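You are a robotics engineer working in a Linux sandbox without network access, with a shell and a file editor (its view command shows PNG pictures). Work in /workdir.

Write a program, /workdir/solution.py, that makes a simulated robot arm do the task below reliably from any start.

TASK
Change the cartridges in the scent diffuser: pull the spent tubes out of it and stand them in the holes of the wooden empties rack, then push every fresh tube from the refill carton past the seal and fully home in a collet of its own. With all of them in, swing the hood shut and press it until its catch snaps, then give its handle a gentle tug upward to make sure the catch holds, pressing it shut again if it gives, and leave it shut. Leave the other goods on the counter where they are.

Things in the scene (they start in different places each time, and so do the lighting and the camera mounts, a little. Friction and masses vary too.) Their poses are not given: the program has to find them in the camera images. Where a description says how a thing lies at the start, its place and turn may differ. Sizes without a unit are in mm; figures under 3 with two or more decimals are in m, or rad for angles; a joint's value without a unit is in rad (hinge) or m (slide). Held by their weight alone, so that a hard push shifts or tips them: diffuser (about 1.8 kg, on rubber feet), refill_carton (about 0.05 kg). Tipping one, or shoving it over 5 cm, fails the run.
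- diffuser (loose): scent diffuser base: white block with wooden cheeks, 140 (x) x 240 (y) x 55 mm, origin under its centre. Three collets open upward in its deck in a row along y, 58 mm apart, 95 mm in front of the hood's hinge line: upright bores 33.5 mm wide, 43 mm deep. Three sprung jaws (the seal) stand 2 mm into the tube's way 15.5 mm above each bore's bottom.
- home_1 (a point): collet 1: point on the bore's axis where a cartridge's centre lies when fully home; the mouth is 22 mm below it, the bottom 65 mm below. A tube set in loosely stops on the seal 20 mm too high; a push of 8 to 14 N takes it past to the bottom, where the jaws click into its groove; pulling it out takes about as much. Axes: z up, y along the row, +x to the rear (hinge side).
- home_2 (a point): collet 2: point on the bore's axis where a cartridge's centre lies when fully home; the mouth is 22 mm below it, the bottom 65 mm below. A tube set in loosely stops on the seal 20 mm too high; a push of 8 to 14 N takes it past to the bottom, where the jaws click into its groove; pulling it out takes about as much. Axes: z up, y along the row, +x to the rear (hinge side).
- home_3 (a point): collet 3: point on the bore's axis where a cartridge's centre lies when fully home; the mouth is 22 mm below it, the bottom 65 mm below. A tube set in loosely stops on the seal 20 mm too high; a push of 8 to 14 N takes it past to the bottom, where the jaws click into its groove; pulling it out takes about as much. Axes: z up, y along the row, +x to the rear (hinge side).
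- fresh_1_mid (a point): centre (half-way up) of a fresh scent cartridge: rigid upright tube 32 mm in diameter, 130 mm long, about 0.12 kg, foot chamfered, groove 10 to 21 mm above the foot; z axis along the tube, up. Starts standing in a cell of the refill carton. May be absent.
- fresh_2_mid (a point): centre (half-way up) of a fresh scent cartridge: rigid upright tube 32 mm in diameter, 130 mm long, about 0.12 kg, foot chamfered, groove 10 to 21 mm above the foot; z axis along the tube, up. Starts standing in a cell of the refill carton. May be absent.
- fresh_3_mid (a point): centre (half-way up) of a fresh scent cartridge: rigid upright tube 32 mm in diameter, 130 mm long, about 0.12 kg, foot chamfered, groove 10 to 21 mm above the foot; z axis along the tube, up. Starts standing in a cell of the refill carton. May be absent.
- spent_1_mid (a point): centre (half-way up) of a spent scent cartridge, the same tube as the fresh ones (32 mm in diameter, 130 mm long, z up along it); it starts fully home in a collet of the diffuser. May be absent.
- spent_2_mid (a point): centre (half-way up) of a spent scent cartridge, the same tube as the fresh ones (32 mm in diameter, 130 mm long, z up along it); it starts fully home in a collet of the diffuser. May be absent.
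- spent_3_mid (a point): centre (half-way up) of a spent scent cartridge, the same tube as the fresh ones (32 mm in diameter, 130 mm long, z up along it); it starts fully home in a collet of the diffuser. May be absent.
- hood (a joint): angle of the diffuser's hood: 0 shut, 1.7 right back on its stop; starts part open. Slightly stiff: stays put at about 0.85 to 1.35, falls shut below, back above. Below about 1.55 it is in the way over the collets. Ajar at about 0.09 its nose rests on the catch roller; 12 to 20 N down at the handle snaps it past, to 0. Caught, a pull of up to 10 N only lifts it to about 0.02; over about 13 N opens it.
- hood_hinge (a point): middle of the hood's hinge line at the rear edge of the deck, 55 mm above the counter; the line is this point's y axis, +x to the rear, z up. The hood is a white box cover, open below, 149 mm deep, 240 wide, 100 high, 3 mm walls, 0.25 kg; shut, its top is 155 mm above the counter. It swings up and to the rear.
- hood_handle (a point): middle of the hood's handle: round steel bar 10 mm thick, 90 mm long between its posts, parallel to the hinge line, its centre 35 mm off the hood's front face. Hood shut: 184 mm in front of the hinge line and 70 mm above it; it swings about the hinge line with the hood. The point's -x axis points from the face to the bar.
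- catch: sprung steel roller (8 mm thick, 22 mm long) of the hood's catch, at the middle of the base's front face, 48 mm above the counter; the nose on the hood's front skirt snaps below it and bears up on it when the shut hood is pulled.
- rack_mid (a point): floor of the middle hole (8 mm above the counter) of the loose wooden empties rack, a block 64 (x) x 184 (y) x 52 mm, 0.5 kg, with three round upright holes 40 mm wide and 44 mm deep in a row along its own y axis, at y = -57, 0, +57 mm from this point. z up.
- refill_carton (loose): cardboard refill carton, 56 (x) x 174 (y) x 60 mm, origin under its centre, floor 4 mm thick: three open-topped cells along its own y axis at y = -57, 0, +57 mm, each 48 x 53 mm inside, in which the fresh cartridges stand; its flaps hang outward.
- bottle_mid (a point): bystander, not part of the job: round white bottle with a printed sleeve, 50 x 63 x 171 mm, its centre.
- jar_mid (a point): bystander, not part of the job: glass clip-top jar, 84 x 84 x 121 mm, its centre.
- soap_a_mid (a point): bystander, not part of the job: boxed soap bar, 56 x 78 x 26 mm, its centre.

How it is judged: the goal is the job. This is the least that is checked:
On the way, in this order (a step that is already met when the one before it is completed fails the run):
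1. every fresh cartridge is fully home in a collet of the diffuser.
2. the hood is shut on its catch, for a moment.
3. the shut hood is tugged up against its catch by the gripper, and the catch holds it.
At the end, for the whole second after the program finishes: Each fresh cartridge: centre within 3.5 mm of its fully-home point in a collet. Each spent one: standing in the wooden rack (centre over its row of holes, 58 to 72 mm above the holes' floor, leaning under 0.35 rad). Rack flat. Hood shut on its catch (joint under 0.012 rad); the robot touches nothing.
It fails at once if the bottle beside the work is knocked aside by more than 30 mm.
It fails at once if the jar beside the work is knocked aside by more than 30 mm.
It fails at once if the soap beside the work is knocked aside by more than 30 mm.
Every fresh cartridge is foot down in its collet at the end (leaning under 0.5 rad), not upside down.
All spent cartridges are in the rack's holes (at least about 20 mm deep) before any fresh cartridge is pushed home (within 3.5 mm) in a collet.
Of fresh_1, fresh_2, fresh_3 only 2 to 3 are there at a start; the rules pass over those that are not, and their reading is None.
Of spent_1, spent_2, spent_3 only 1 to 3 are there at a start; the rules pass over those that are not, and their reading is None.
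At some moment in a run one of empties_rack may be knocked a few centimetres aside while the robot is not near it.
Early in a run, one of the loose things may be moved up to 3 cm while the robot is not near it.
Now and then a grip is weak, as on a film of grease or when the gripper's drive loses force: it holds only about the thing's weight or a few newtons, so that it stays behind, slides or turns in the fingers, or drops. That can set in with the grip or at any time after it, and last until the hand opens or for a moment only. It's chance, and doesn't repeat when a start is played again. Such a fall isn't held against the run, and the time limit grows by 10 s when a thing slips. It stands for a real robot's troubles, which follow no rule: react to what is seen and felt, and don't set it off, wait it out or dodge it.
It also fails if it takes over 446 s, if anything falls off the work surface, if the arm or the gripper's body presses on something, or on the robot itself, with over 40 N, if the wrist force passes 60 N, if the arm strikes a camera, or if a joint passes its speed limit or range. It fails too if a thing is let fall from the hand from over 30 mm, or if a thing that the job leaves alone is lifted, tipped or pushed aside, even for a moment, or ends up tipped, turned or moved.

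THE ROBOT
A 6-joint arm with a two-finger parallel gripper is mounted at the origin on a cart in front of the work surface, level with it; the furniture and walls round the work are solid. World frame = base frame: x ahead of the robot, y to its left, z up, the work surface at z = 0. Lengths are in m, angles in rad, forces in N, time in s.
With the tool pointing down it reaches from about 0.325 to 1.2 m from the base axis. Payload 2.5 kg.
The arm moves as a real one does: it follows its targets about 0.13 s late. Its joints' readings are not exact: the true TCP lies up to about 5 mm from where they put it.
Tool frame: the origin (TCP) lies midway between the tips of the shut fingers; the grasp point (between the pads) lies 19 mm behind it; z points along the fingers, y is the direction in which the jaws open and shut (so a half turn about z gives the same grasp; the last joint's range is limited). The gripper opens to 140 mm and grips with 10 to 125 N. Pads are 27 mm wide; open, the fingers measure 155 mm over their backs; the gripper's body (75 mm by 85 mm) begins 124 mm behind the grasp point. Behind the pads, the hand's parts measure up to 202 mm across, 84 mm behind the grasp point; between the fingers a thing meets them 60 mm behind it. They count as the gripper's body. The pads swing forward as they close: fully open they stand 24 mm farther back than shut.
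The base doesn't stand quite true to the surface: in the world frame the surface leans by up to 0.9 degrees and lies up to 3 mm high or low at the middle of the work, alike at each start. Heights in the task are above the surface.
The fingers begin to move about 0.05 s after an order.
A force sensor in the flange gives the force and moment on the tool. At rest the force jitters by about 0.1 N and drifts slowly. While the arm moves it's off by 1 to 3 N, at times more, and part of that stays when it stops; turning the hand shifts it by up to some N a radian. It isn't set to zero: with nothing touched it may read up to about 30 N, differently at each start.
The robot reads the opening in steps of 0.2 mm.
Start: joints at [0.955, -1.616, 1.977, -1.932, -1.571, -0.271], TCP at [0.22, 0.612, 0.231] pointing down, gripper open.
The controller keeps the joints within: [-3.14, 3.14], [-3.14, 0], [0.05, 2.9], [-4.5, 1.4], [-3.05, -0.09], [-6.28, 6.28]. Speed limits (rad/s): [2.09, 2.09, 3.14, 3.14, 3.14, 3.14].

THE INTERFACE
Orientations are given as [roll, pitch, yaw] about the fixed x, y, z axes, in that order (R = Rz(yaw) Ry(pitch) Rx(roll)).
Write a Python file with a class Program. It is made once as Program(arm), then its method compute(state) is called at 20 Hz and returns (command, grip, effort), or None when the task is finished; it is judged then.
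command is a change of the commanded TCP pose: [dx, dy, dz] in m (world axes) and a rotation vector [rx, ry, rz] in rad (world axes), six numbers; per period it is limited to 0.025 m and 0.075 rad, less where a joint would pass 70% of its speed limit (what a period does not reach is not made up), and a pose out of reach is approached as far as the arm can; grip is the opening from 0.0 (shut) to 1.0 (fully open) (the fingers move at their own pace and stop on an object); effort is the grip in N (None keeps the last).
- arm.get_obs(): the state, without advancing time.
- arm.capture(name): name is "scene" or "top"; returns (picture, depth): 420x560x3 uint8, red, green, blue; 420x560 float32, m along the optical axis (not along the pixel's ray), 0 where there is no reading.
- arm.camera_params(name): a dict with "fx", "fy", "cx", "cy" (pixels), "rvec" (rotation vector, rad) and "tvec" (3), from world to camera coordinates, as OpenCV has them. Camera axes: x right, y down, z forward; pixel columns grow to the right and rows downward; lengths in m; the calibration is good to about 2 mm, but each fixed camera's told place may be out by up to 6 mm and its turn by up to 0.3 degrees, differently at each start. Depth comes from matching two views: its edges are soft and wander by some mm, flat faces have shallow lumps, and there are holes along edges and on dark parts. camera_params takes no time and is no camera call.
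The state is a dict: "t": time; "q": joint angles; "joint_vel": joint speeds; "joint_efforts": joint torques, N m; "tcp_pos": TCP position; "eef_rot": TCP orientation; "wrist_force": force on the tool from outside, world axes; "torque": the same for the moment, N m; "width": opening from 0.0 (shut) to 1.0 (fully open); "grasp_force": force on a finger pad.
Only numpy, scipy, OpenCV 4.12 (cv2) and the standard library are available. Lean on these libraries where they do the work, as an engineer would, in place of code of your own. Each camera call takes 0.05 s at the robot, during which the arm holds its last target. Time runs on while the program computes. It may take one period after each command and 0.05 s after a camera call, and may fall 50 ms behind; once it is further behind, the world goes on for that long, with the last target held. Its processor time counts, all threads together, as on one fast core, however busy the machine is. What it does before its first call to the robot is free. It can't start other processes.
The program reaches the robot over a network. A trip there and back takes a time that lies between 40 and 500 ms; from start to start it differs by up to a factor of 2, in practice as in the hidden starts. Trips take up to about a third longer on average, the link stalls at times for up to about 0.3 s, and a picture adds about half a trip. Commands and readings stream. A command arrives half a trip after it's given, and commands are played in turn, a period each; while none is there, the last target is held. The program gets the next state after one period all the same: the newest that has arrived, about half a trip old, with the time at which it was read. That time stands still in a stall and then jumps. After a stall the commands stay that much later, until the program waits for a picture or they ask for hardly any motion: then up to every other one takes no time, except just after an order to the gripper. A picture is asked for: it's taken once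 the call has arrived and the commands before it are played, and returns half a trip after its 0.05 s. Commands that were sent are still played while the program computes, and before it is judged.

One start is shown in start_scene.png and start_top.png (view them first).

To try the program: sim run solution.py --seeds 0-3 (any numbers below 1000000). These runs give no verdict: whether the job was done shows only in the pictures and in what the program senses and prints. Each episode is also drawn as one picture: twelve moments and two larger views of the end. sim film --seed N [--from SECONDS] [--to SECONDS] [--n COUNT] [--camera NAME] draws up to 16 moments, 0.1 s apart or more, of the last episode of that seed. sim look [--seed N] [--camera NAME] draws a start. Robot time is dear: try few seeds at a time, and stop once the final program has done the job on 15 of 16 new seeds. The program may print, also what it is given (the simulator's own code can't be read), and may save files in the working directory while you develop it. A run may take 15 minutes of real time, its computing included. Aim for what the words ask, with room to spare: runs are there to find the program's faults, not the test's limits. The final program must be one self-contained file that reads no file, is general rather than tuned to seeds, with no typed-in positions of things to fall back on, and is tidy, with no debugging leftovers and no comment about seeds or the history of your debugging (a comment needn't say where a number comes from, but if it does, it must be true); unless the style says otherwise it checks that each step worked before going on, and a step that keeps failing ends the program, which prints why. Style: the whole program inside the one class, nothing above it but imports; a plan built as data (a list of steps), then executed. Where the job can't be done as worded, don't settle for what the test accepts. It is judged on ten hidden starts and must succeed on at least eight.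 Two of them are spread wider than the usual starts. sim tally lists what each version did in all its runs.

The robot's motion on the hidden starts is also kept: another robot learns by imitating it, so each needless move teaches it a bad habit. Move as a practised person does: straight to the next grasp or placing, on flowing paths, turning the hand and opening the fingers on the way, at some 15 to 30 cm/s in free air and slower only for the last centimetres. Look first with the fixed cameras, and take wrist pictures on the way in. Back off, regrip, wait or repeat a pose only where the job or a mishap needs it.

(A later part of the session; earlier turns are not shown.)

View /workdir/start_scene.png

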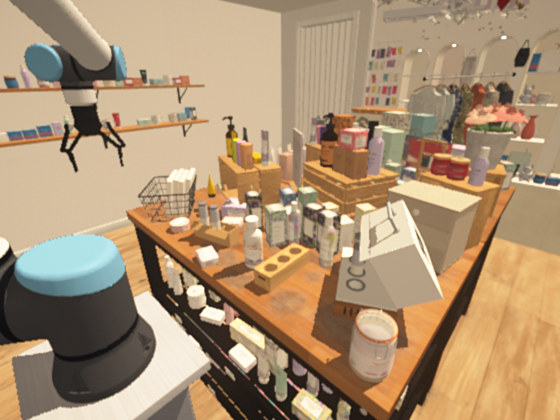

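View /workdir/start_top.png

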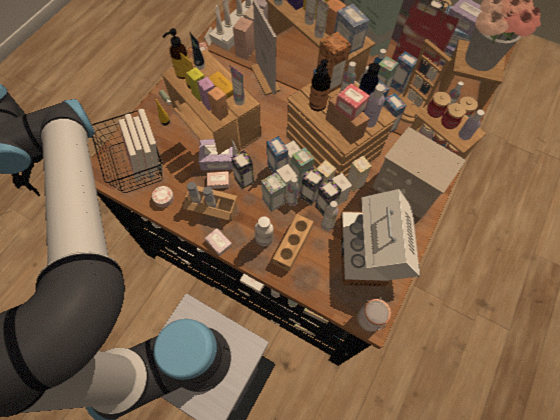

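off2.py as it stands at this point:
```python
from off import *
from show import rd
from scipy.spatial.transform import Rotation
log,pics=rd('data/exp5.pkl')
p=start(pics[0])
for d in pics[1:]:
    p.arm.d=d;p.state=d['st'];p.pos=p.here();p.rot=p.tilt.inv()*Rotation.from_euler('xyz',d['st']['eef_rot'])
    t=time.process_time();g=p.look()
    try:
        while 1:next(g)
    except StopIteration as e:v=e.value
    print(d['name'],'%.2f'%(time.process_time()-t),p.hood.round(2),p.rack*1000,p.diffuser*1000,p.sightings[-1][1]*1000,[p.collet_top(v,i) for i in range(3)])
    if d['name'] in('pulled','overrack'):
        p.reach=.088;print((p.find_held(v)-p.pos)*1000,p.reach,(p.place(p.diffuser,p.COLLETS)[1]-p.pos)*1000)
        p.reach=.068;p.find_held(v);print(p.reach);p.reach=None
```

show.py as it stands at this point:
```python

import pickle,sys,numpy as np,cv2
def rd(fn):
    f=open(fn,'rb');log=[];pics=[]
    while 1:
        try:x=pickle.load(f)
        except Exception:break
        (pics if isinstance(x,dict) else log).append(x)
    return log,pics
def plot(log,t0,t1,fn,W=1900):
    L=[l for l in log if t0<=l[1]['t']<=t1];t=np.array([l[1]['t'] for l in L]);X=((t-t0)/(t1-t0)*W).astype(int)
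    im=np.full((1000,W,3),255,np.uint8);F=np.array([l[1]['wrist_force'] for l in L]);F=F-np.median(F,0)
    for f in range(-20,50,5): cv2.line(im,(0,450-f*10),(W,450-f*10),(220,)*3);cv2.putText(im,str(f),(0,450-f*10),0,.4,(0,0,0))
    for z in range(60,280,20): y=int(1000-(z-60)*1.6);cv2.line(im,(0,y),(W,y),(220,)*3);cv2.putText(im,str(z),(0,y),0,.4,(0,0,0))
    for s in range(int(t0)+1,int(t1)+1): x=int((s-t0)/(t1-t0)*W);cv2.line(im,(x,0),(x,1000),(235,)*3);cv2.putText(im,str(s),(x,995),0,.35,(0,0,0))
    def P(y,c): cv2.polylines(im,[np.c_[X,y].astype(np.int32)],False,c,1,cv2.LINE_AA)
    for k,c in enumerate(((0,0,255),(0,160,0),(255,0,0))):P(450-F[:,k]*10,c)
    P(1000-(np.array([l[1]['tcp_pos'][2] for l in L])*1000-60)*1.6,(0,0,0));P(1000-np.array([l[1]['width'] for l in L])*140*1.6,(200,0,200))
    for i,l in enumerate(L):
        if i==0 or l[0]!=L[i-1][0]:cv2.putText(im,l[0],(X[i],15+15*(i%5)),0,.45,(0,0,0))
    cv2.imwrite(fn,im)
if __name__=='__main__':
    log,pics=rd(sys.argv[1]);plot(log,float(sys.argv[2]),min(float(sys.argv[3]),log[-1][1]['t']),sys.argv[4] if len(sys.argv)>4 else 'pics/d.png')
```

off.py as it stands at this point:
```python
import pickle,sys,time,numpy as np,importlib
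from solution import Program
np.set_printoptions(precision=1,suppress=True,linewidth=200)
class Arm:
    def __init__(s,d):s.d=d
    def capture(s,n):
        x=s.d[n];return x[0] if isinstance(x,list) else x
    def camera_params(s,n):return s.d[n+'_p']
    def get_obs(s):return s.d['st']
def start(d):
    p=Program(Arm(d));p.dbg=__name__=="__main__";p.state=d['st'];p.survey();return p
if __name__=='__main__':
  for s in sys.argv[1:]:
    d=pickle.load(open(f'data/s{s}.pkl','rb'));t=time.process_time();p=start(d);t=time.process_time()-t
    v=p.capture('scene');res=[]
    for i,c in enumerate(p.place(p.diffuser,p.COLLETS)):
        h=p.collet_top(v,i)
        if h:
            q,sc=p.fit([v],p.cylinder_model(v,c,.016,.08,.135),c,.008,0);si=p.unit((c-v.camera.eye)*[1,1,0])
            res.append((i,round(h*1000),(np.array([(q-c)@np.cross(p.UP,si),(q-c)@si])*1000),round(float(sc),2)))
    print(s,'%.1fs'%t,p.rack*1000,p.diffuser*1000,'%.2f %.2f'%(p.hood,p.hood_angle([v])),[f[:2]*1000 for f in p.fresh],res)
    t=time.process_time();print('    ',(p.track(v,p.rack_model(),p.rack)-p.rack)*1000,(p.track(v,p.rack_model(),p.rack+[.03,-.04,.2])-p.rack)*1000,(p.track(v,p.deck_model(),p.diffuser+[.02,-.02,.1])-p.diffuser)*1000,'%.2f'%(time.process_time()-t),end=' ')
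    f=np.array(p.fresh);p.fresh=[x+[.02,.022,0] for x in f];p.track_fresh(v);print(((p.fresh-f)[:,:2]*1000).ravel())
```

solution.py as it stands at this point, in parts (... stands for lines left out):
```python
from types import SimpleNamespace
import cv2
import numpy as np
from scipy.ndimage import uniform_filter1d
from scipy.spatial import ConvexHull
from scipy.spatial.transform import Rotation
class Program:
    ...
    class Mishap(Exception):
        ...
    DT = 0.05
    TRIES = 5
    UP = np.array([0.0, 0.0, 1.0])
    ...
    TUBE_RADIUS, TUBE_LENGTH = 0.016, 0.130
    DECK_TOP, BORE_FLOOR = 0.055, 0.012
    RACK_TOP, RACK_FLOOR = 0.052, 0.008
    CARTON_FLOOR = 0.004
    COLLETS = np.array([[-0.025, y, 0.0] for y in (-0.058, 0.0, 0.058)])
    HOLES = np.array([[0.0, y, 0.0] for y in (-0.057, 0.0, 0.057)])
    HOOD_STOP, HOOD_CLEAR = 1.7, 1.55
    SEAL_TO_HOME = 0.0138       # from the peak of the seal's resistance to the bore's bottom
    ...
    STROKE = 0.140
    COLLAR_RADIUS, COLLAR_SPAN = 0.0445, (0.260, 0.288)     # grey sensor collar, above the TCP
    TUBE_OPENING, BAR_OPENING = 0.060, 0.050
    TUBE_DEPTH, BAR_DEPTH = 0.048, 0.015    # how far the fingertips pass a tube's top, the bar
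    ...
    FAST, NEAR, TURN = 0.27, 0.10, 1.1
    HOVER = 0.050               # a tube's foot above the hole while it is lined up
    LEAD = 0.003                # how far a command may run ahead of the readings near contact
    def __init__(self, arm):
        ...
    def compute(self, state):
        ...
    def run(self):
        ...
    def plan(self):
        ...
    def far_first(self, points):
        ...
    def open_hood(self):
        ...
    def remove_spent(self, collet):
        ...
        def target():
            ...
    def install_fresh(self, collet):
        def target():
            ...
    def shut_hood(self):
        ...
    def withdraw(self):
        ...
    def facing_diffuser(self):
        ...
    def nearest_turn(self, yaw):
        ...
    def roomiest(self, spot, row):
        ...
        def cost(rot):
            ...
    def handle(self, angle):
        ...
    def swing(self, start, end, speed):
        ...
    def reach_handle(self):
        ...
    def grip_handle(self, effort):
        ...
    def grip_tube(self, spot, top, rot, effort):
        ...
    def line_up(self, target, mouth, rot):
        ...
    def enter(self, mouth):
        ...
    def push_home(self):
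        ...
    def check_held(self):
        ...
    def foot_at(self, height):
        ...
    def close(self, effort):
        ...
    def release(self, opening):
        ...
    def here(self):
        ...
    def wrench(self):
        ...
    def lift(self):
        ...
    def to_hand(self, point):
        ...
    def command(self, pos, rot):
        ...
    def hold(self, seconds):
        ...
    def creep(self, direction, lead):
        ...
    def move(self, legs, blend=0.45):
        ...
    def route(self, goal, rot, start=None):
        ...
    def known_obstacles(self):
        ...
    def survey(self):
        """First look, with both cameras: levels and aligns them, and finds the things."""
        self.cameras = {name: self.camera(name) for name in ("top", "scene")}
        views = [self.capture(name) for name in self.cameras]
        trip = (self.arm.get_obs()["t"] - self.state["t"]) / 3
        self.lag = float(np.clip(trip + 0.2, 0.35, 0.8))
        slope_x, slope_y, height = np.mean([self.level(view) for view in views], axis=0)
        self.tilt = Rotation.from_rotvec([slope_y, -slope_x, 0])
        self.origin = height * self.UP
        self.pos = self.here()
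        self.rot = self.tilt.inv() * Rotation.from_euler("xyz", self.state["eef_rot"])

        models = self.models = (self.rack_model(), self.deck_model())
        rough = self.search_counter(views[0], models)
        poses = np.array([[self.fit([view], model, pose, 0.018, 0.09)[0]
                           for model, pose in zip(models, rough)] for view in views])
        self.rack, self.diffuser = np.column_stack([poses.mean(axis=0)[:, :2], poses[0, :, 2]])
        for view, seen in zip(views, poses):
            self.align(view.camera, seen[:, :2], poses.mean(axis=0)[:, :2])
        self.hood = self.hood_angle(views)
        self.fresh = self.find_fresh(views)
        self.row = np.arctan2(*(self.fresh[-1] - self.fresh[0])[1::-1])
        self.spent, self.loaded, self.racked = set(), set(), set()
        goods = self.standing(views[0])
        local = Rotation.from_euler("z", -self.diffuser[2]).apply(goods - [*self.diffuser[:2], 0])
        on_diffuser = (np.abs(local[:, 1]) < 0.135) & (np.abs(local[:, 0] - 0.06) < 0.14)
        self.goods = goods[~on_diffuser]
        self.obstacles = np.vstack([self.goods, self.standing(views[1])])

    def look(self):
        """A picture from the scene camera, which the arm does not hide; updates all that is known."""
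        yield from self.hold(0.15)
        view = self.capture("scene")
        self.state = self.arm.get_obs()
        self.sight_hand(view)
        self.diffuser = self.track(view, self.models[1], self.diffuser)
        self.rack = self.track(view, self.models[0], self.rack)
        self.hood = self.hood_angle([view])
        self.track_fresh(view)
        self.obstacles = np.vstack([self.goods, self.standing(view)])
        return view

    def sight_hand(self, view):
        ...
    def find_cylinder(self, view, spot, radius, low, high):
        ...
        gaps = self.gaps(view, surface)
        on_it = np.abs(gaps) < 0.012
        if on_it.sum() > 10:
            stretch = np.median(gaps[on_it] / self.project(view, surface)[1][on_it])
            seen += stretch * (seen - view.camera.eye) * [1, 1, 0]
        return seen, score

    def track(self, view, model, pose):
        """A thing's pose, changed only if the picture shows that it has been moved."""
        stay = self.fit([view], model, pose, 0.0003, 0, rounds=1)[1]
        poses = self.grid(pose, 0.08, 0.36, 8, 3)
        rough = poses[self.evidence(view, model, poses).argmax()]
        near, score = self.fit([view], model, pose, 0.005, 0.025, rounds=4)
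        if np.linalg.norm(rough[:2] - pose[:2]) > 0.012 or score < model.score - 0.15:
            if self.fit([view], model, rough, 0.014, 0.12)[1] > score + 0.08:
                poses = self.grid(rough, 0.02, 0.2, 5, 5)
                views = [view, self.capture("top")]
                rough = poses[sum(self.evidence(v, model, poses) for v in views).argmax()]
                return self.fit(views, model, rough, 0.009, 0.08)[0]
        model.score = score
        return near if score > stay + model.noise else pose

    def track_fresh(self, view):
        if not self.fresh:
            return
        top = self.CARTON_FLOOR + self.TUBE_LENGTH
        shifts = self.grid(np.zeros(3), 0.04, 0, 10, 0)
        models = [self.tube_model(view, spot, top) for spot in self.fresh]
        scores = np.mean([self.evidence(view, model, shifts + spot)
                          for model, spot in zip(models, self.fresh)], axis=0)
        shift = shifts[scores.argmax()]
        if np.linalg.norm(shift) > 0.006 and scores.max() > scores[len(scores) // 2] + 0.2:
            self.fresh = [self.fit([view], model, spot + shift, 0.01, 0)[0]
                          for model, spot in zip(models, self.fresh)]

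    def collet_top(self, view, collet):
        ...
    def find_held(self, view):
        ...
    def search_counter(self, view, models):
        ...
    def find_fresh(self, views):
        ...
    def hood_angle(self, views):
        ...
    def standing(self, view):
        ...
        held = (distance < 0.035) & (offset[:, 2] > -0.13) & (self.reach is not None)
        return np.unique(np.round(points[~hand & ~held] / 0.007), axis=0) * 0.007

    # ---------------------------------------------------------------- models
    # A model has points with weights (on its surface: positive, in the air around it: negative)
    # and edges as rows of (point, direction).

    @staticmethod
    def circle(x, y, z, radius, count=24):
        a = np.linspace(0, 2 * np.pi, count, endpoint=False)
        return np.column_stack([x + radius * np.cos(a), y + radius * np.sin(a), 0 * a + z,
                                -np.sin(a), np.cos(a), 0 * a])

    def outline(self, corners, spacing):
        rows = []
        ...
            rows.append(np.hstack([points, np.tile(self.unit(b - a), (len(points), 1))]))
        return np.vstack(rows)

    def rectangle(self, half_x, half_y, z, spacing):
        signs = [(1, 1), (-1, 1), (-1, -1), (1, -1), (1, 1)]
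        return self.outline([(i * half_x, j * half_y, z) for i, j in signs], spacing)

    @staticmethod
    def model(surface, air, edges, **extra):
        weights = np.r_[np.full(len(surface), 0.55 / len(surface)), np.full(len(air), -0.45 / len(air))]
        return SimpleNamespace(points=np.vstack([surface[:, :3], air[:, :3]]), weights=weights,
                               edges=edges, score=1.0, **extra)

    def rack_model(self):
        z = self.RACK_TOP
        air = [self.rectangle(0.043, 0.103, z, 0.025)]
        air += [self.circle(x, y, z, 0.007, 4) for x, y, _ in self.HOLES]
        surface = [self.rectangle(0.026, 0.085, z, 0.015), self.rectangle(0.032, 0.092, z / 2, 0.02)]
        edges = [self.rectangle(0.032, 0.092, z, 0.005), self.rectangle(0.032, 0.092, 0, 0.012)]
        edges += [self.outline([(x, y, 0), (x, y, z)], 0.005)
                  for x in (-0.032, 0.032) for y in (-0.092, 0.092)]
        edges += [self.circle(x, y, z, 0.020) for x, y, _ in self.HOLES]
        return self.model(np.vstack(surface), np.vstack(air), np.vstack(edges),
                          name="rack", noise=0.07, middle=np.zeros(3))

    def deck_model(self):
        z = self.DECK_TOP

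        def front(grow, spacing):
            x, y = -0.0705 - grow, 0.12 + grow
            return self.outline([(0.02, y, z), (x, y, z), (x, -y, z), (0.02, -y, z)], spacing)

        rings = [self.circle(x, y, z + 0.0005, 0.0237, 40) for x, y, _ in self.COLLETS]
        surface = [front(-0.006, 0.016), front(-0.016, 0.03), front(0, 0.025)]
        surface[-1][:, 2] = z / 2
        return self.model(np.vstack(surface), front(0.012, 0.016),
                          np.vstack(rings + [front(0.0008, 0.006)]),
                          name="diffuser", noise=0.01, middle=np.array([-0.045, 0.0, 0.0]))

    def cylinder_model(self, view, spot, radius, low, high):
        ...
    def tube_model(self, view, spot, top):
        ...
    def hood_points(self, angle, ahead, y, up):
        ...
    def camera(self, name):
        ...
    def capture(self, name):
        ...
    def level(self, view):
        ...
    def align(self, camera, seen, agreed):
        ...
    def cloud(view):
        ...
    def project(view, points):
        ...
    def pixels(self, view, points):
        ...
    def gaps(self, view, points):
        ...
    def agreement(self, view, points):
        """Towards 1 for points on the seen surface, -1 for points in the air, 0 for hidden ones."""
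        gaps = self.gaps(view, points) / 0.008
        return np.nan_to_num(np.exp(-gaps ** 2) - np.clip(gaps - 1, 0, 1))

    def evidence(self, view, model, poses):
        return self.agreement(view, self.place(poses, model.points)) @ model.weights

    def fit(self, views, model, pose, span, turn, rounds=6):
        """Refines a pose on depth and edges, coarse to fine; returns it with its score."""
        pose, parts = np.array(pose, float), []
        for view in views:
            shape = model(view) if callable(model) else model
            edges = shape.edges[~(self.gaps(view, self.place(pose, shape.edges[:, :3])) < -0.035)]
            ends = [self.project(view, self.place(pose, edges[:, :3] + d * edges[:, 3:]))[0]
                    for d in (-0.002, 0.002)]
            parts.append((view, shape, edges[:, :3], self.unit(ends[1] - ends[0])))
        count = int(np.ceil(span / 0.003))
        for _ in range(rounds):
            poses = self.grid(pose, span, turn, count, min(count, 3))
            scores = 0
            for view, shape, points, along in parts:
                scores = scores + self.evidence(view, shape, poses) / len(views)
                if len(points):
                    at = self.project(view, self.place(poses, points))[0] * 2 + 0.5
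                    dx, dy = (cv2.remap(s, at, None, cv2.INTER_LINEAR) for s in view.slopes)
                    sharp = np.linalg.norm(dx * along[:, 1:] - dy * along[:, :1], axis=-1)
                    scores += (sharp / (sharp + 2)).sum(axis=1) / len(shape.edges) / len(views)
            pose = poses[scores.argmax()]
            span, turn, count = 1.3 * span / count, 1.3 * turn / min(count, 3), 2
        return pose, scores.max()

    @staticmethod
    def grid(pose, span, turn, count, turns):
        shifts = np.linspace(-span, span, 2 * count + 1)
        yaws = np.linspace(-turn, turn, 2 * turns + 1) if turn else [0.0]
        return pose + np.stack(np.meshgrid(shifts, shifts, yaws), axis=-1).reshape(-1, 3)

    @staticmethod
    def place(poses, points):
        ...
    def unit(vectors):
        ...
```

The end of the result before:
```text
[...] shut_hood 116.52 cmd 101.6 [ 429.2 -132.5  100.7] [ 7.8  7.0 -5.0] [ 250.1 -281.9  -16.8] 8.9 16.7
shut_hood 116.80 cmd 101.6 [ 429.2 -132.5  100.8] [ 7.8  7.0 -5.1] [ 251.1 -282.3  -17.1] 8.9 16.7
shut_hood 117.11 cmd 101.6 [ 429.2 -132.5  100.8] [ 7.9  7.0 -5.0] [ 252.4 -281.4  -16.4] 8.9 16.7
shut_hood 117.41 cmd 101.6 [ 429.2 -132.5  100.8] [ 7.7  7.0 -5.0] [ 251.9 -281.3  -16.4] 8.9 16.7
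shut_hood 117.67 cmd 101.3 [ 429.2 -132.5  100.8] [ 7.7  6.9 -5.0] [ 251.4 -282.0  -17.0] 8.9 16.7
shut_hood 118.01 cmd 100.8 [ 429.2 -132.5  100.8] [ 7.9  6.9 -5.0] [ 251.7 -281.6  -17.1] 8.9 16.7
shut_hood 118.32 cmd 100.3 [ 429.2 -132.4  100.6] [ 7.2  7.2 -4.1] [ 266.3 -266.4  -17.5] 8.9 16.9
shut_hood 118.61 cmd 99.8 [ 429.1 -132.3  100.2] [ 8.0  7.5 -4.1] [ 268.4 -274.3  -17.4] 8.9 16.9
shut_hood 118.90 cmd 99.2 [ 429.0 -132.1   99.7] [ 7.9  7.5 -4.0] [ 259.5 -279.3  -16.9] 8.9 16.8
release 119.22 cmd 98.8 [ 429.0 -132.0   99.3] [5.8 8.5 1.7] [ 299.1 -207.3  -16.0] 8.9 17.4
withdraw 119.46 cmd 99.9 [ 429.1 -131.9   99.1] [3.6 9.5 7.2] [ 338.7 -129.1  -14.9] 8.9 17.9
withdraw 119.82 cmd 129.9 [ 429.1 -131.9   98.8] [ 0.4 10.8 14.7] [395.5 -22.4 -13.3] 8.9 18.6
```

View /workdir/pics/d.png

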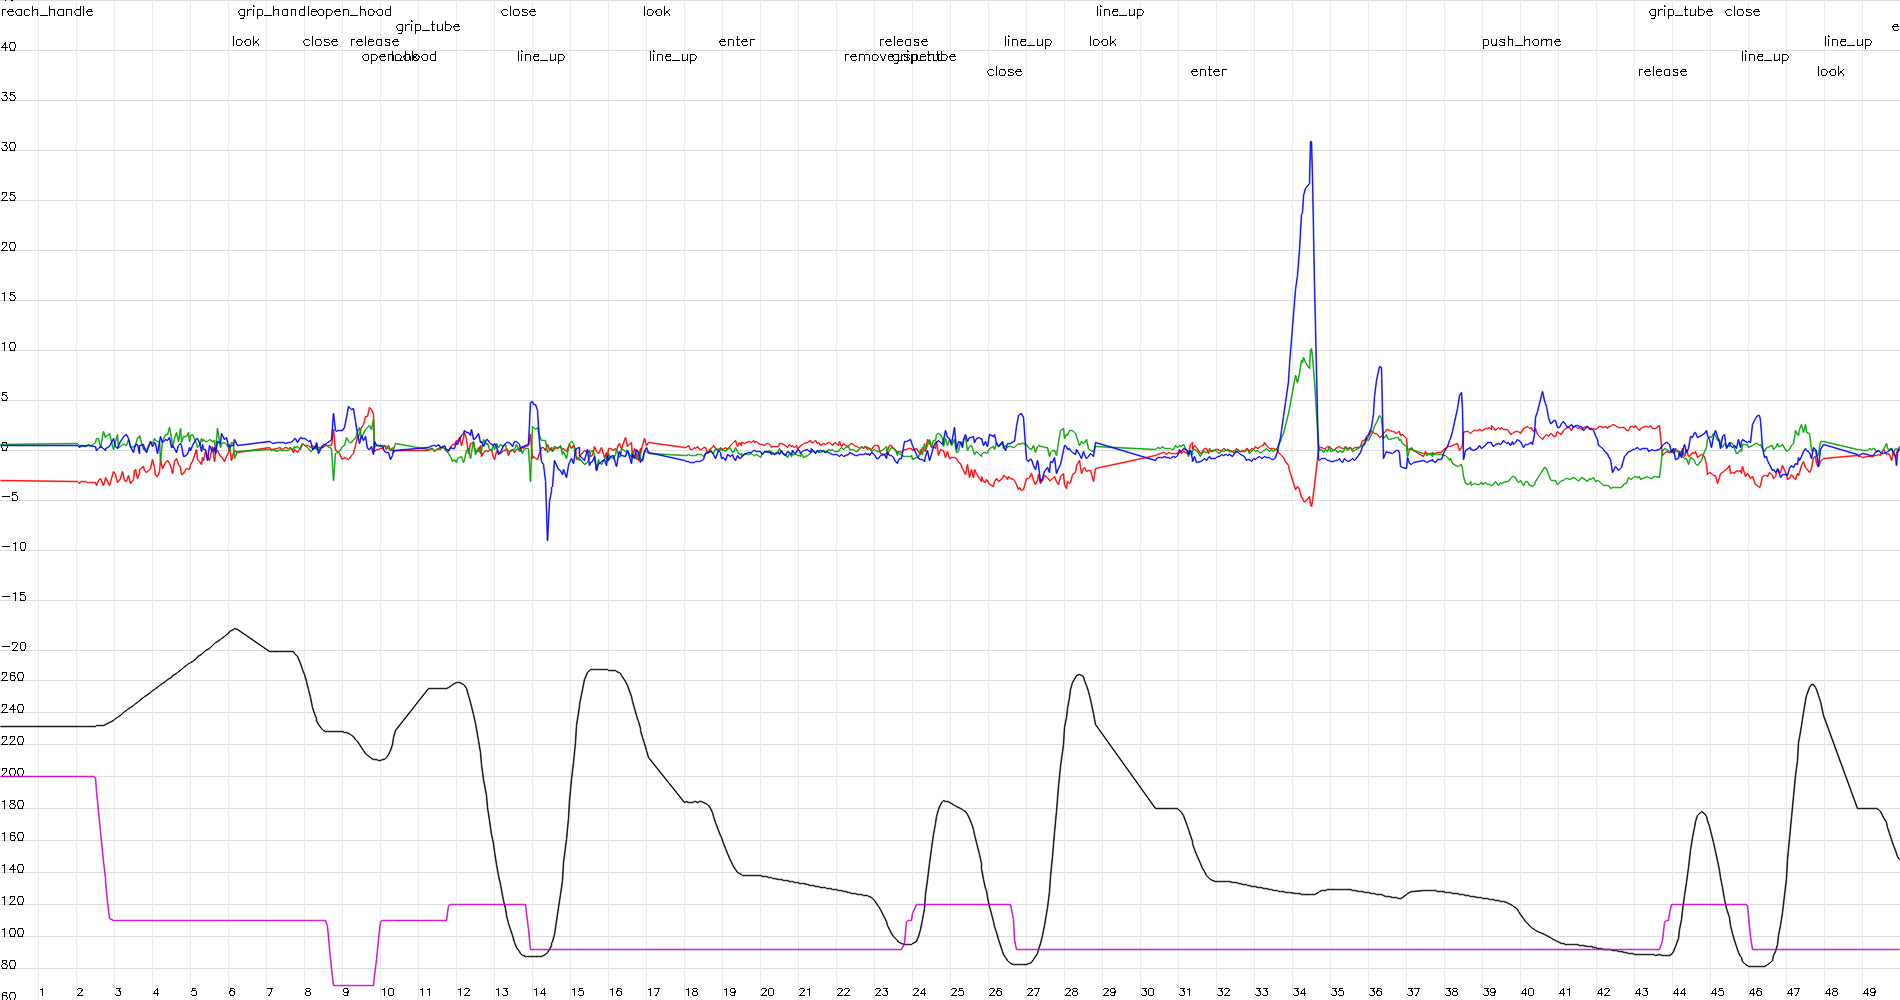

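```bash
cd /workdir; cat > off3.py <<'E'
from off import *
from show import rd
import cv2
from scipy.spatial.transform import Rotation
def replay(fn):
    log,pics=rd(fn);d={**pics[0],**pics[1]};d['st']=log[0][1];p=start(d)
    for d in pics[2:]:
        if d['name']!='scene':continue
        p.arm.d=d;p.state=d['st'];p.pos=p.here();p.rot=p.tilt.inv()*Rotation.from_euler('xyz',d['st']['eef_rot'])
        yield p,p.capture('scene')
if __name__=='__main__':
  ims=[]
  for p,v in replay(sys.argv[1]):
    m=p.models[1];q,sc=p.fit([v],m,p.diffuser,.005,.025);st=p.fit([v],m,p.diffuser,.0003,0,1)[1]
    print('%.1f'%p.state['t'],(q-p.diffuser)*1000,round(sc,3),round(st,3),p.evidence(v,m,np.array([q,p.diffuser])).round(3).tolist())
    f=6;o=np.array([290,225]);im=cv2.resize(v.rgb[225:330,290:385,::-1],None,fx=f,fy=f,interpolation=cv2.INTER_CUBIC)
    for pose,col in((p.diffuser,(0,255,0)),(q,(0,0,255))):
        for u in p.project(v,p.place(pose,m.edges[:,:3]))[0]:cv2.circle(im,tuple(((u-o+.5)*f).astype(int).tolist()),1,col,-1)
    ims.append(im)
  cv2.imwrite('pics/d.png',np.vstack([np.hstack(ims[1:4]),np.hstack(ims[4:7])]))
E
python3 off3.py data/run_218000058.pkl
```

View /workdir/pics/d.png

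```text
7.0 [-0.4  0.   0.4] 1.056 1.033 [0.572, 0.508]
11.1 [-0.5  0.   7.4] 1.071 1.06 [0.59, 0.56]
17.9 [-0.4  0.8 11.7] 1.267 1.241 [0.638, 0.615]
29.5 [ 0.   0.5 20.1] 1.278 1.225 [0.645, 0.57]
48.7 [0.  0.  9.1] 1.167 1.123 [0.59, 0.496]
63.6 [-4.9 -2.8 -3.2] 1.03 0.993 [0.673, 0.477]
81.3 [-6.1 -3.1 -8. ] 1.006 0.931 [0.706, 0.516]
121.4 [-10.6  -6.   -1.2] 0.255 0.074 [0.206, 0.032]
```

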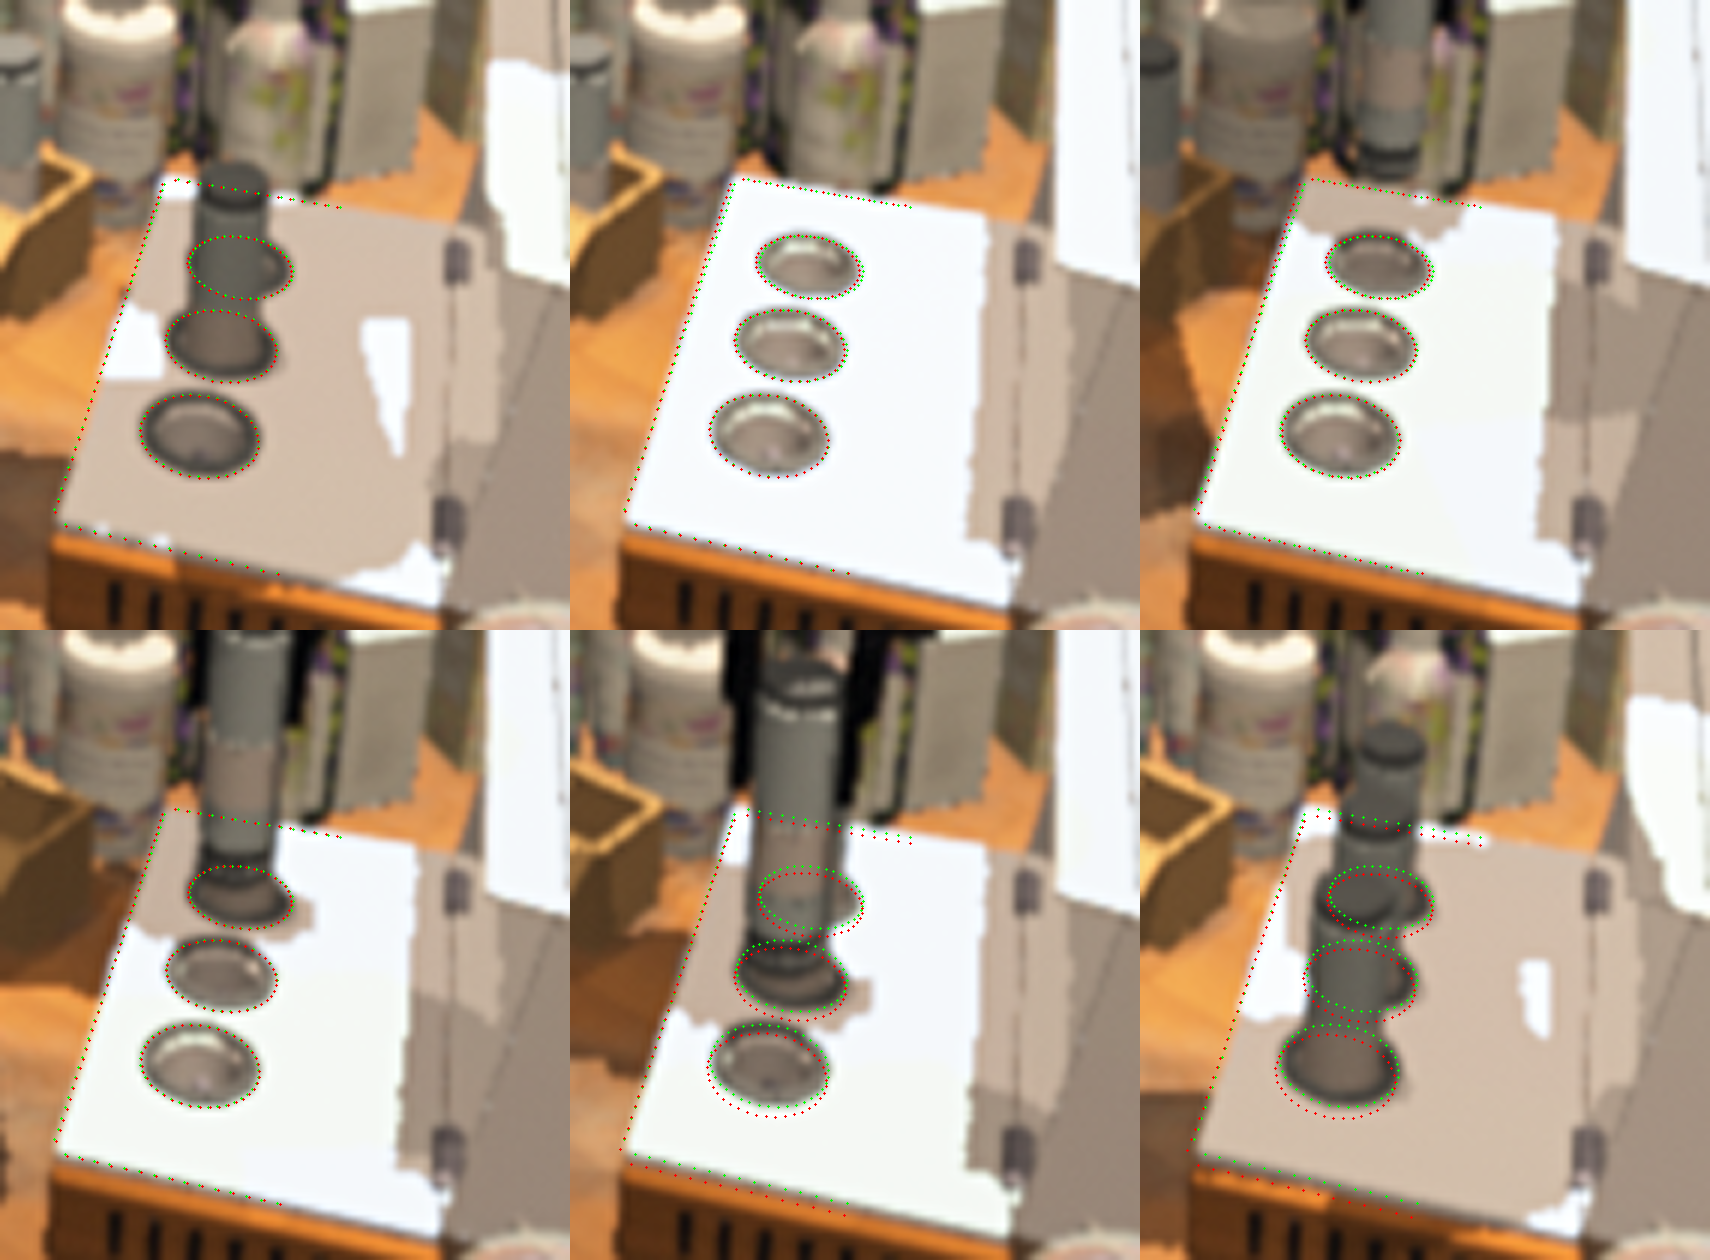

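```bash
cd /workdir; python3 - <<'E'
s=open('solution.py').read()
def rep(a,b):
    global s
    assert a in s,a
    s=s.replace(a,b)
def sub(a,b,new):
    global s
    i=s.index(a);j=s.index(b,i);s=s[:i]+new+s[j:]
sub("    def fit(self","    @staticmethod\n    def grid",'''    def fit(self, views, model, pose, span, turn, rounds=6):
        """Refines a pose, coarse to fine; returns it with its score."""
        pose, parts = np.array(pose, float), []
        for view in views:
            shape = model(view) if callable(model) else model
            edges = shape.edges[~(self.gaps(view, self.place(pose, shape.edges[:, :3])) < -0.035)]
            ends = [self.project(view, self.place(pose, edges[:, :3] + d * edges[:, 3:]))[0]
                    for d in (-0.002, 0.002)]
            parts.append((view, shape, edges[:, :3], self.unit(ends[1] - ends[0])))
        count = int(np.ceil(span / 0.0025))
        for _ in range(rounds):
            poses = self.grid(pose, span, turn, count, min(count, 3))
            scores = np.zeros(len(poses))
            for view, shape, points, along in parts:
                scores += shape.trust_depth * self.evidence(view, shape, poses)
                if len(points):
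                    at = self.project(view, self.place(poses, points))[0] * 2 + 0.5
                    dx, dy = (cv2.remap(s, at, None, cv2.INTER_LINEAR) for s in view.slopes)
                    across = dx * along[:, 1:] - dy * along[:, :1]
                    sharp = (np.maximum(across.sum(axis=-1) / np.sqrt(3), 0) if shape.bright_left
                             else np.linalg.norm(across, axis=-1))
                    scores += (sharp / (sharp + 2)).sum(axis=1) / len(shape.edges)
            pose = poses[scores.argmax()]
            span, turn, count = 1.3 * span / count, 1.3 * turn / min(count, 3), 2
        return pose, scores.max() / len(views)

''')
rep("def model(surface, air, edges, **extra):","def model(surface, air, edges, trust_depth=1.0, bright_left=False, **extra):")
rep("edges=edges, score=1.0, **extra","edges=edges, trust_depth=trust_depth, bright_left=bright_left, **extra")
rep('name="rack", noise=0.07, ','trust_depth=0.15, name="rack", ')
rep('name="diffuser", noise=0.01, ','trust_depth=0.05, bright_left=True, name="diffuser", ')
rep("""        rings = [self.circle(x, y, z + 0.0005, 0.0237, 40) for x, y, _ in self.COLLETS]
""","""        clockwise = [1, 1, 1, -1, -1, -1]
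        rings = [self.circle(x, y, z + 0.0005, 0.0237, 40) * clockwise for x, y, _ in self.COLLETS]
""")
sub("    def track(self","    def track_fresh",'''    def track(self, view, model, pose):
        """A thing's pose, changed only if the picture shows that it has been moved."""
        stay = self.fit([view], model, pose, 0.0008, 0.004, rounds=1)[1]
        poses = np.vstack([pose, self.grid(pose, 0.08, 0.36, 8, 3)])
        scores = self.evidence(view, model, poses)
        rough = poses[scores.argmax()]
        if scores.max() > scores[0] + 0.1:
            poses = self.grid(rough, 0.015, 0.15, 4, 4)
            rough = poses[self.evidence(view, model, poses).argmax()]
            if (np.linalg.norm(rough[:2] - pose[:2]) > 0.01 or abs(rough[2] - pose[2]) > 0.07) \\
                    and self.fit([view], model, rough, 0.014, 0.1)[1] > stay + 0.05:
                return self.fit([view, self.capture("top")], model, rough, 0.014, 0.1)[0]
        near, score = self.fit([view], model, pose, 0.005, 0.025, rounds=4)
        return near if score > stay + 0.04 else pose

''')
rep("""        self.diffuser = self.track(view, self.models[1], self.diffuser)
        self.rack = self.track(view, self.models[0], self.rack)
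        self.hood = self.hood_angle([view])
""","""        if self.hood > 0.7:
            self.diffuser = self.track(view, self.models[1], self.diffuser)
        self.rack = self.track(view, self.models[0], self.rack)
        self.hood = self.hood_angle([view])
""")
open('solution.py','w').write(s)
E
python3 off3.py data/run_218000058.pkl; sed -i 's/p.rack_model()/p.models[0]/g;s/p.deck_model()/p.models[1]/g' off.py; sed -i 's/^        self.rack, self.diffuser = np.col/        if getattr(self,"dbg",0):print("   dcam",(poses[1]-poses[0]).ravel()*1000)\n&/' solution.py;  OMP_NUM_THREADS=1 python3 off.py 0 1 2 3 4 5 6 7 8 9 10 11; sed -i '/getattr(self,"dbg"/d' solution.py; python3 off2.py
```

```text
7.0 [ 0.  -0.3  3. ] 0.516 0.514 [0.529, 0.514]
11.1 [ 0.3  0.3 -1.6] 0.515 0.515 [0.562, 0.547]
17.9 [0.  0.6 3.4] 0.666 0.664 [0.576, 0.581]
29.5 [0.5 0.9 1.1] 0.68 0.679 [0.555, 0.551]
48.7 [0.2 0.4 3.1] 0.617 0.617 [0.501, 0.512]
63.6 [ 0.   0.  -3.4] 0.507 0.506 [0.501, 0.481]
81.3 [0.4 0.4 3.4] 0.43 0.429 [0.512, 0.512]
121.4 [-6.8  6.8  1.9] 0.04 0.028 [0.106, 0.013]
   dcam [ -3.8   1.  -25.6  -1.9  -0.6   3.5]
0 1.8s [ 462.     3.4 1201.9] [ 558.6 -332.7 5036.5] 1.26 1.26 [array([441.2, 247. ]), array([452.3, 194.9]), array([459.6, 134.5])] [(0, 142, array([-1.3,  0.8]), 1.42), (2, 142, array([-0.5, -0.2]), 1.06)]
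     [0. 0. 0.] [ -0.3  -0.2 -11.7] [0.1 0.1 0.8] 0.40 [ 1.2  4.4  0.9  0.  -0.4  0.6]
   dcam [11.1 -1.1 -5.7 11.  -6.4  3.7]
1 1.6s [490.4 236.5 313.4] [ 569.  -278.3 5081.3] 0.98 1.02 [array([550. , -42.7]), array([531. , -91.1])] [(0, 171, array([-0.6,  1.8]), 1.24), (1, 170, array([0.2, 4. ]), 0.4), (2, 175, array([ 0.9, -1.3]), 0.4)]
     [0. 0. 0.] [-0.6 -0.9  2.4] [ 0.1 -0.1  5.2] 0.38 [ 3.8  3.3 -0.7 -0.3]
   dcam [-9.8  1.4 -8.8 -7.8  4.6 -1.9]
2 1.6s [459.3 269.5 789.7] [ 566.9 -351.6 4885.6] 1.19 1.20 [array([465. ,  13.5]), array([444.5, -42.9]), array([424.5, -92. ])] [(0, 143, array([-1.2,  0.5]), 1.46), (2, 138, array([-0.5,  3.4]), 0.53)]
     [0. 0. 0.] [ 0.3 -0.1  3.5] [-0.2  0.2 -1.3] 0.42 [ 0.4 -2.9 -2.7 -5.9 -1.5  0.1]
   dcam [-1.6  2.5  2.1  0.6  5.4  1.9]
3 1.6s [ 440.1   55.5 2556.4] [ 481.6 -259.8 5395.2] 1.01 1.00 [array([445.3, 324.9]), array([471.5, 271.1]), array([489.9, 221.1])] [(0, 143, array([ 0.9, -1.9]), 1.27), (1, 143, array([2.6, 2.2]), 0.64), (2, 143, array([-1.2, -2.7]), 0.55)]
     [0. 0. 0.] [0.2 0.6 1.7] [-0.3 -0.3  2.5] 0.51 [ 1.9  2.1  1.1 -1.4  0.8 -0.3]
   dcam [ -3.5  -4.6 -11.7   0.2   0.3  20.3]
4 1.9s [ 444.8    9.4 3055.6] [ 513.5 -269.6 5628.4] 1.13 1.18 [array([439.8, 350.4]), array([449.9, 240.6])] [(0, 143, array([-1.1, -0.2]), 1.37), (1, 141, array([ 0.2, -1.5]), 1.07), (2, 142, array([ 0.4, -0.3]), 1.08)]
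     [0. 0. 0.] [ 0.8  1.2 -4.6] [ 0.   0.3 18.2] 0.53 [ 6.5  3.   3.6 -2. ]
   dcam [-1.   3.4 32.3  5.5  3.  12.4]
5 1.8s [ 438.4  327.7 1686.7] [ 489.1 -229.6 5201.3] 1.28 1.28 [array([500.2, -57.7]), array([491.7,  -8.4]), array([490.,  52.])] [(1, 141, array([-0.2, -0.1]), 1.57)]
     [0. 0. 0.] [-0.3 -0.3 17. ] [0.  0.2 7.3] 0.43 [ 0.4 -0.9  1.3  1.3  2.1  1.9]
   dcam [ 2.3  3.9 13.7  3.2  4.3 -6.2]
6 1.4s [ 438.9  -60.2 2515.2] [ 501.9 -248.5 5302.2] 1.03 1.03 [array([510. , 122.5]), array([508.8, 240.9])] [(0, 176, array([ -2.6, -11. ]), 0.23), (1, 176, array([-10.6,   6.8]), 0.27), (2, 144, array([-0.4, -0. ]), 0.78)]
     [0. 0. 0.] [-0.1  0.   0.4] [-0.1  0.1 -3.8] 0.41 [ 0.  -1.1  0.6  0.4]
   dcam [ 0.7  5.3 -0.4  0.9  1.6  2.4]
7 1.3s [ 450.9  230.8 1048.1] [ 546.9 -331.5 5357.8] 1.05 1.08 [array([499.4,   6.5]), array([478.2,  60.6]), array([440.3, 109.4])] [(0, 144, array([-1.1, -1.8]), 1.29), (1, 143, array([ 0.3, -1.4]), 0.81), (2, 141, array([-0.5,  1.2]), 0.88)]
     [0. 0. 0.] [ -0.6  -1.6 -13.3] [0.1 0.1 2.6] 0.39 [ 2.9  3.4  0.9  0.4  0.7 -0.2]
   dcam [ 4.5 -0.4 12.3  5.6  2.1  0. ]
8 1.3s [ 422.7   58.2 1847.3] [ 477.1 -237.6 5520. ] 1.02 1.00 [array([458.1, 221.6]), array([436.7, 267.6])] [(0, 175, array([15. , -3.4]), 0.23), (1, 144, array([ 0. , -0.8]), 1.14), (2, 142, array([ 0.3, -1.7]), 0.72)]
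     [0. 0. 0.] [0.7 0.2 9.7] [-0.1 -0.1  1.9] 0.42 [1.6 2.2 5.6 4.3]
   dcam [-13.9  -1.7   3.2 -12.9   0.8   3.3]
9 1.4s [ 464.4   14.4 2829. ] [ 559.9 -283.4 5061.3] 1.06 1.07 [array([445.5, 330.3]), array([456.6, 272.1])] [(0, 143, array([-2.1, -0.2]), 1.39), (1, 144, array([-0.5, -1.2]), 0.47)]
     [0. 0. 0.] [ 0.  -0.2  9.4] [-0.1 -0.1  1.1] 0.38 [ 0.4  2.3  0.9 -1.3]
   dcam [-0.5 -3.3  6.3  1.1 -0.4  0. ]
10 2.1s [ 429.9  -30.2 2660.2] [ 517.1 -275.8 5839.2] 1.25 1.26 [array([447.5, 309.9]), array([452.3, 252.3]), array([455.8, 199.7])] [(1, 140, array([0.3, 0.2]), 1.27)]
     [0. 0. 0.] [ 0.  -0.6 12.6] [-0.1 -0.2 -3.1] 0.53 [ 1.5 -1.4  4.8 -0.6  2.1  0.3]
   dcam [ 2.2 -0.7  9.5  2.1  0.5 -4.3]
11 1.6s [ 413.4  -37.8 2973.5] [ 549.7 -314.  4792.7] 1.04 1.05 [array([493.4, 161.8]), array([494.2, 270.1])] [(1, 171, array([ 7.8, -7.2]), 0.11)]
     [0. 0. 0.] [-0.1  0.3 12.8] [0.1 0.7 5. ] 0.41 [ 3.5 -0.5  1.1  1.6]
handle 0.57 1.29 [ 438.8  327.2 1699.3] [ 489.3 -229.4 5202.7] [ 0.  -1.2] [None, 0.1417390765156588, None]
opened 0.61 1.6 [ 438.8  327.2 1699.3] [ 489.3 -229.4 5202.7] [-0.8  1.1] [None, 0.1423860206940876, None]
overtube 0.53 1.67 [ 438.8  327.2 1699.3] [ 489.3 -229.4 5202.7] [-0.5  0.5] [None, 0.14159390345159467, None]
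around 0.78 1.67 [ 494.   311.2 1719.1] [ 489.3 -229.4 5202.7] [-1.8  2.7] [None, 0.14221533550290022, None]
pulled 0.63 1.7 [ 494.   311.2 1719.1] [ 489.3 -229.4 5202.7] [-0.7  1.3] [None, None, None]
[  0.2  -1.1 -88. ] 0.088 [   1.    -0.7 -164.9]
0.09000000000000005
overrack 0.53 1.69 [ 494.   311.2 1719.1] [ 489.3 -229.4 5202.7] [-0.2 -0.7] [None, None, None]
[ -1.    0.4 -88. ] 0.07900000000000004 [  38.7 -535.  -160. ]
0.09600000000000006
```

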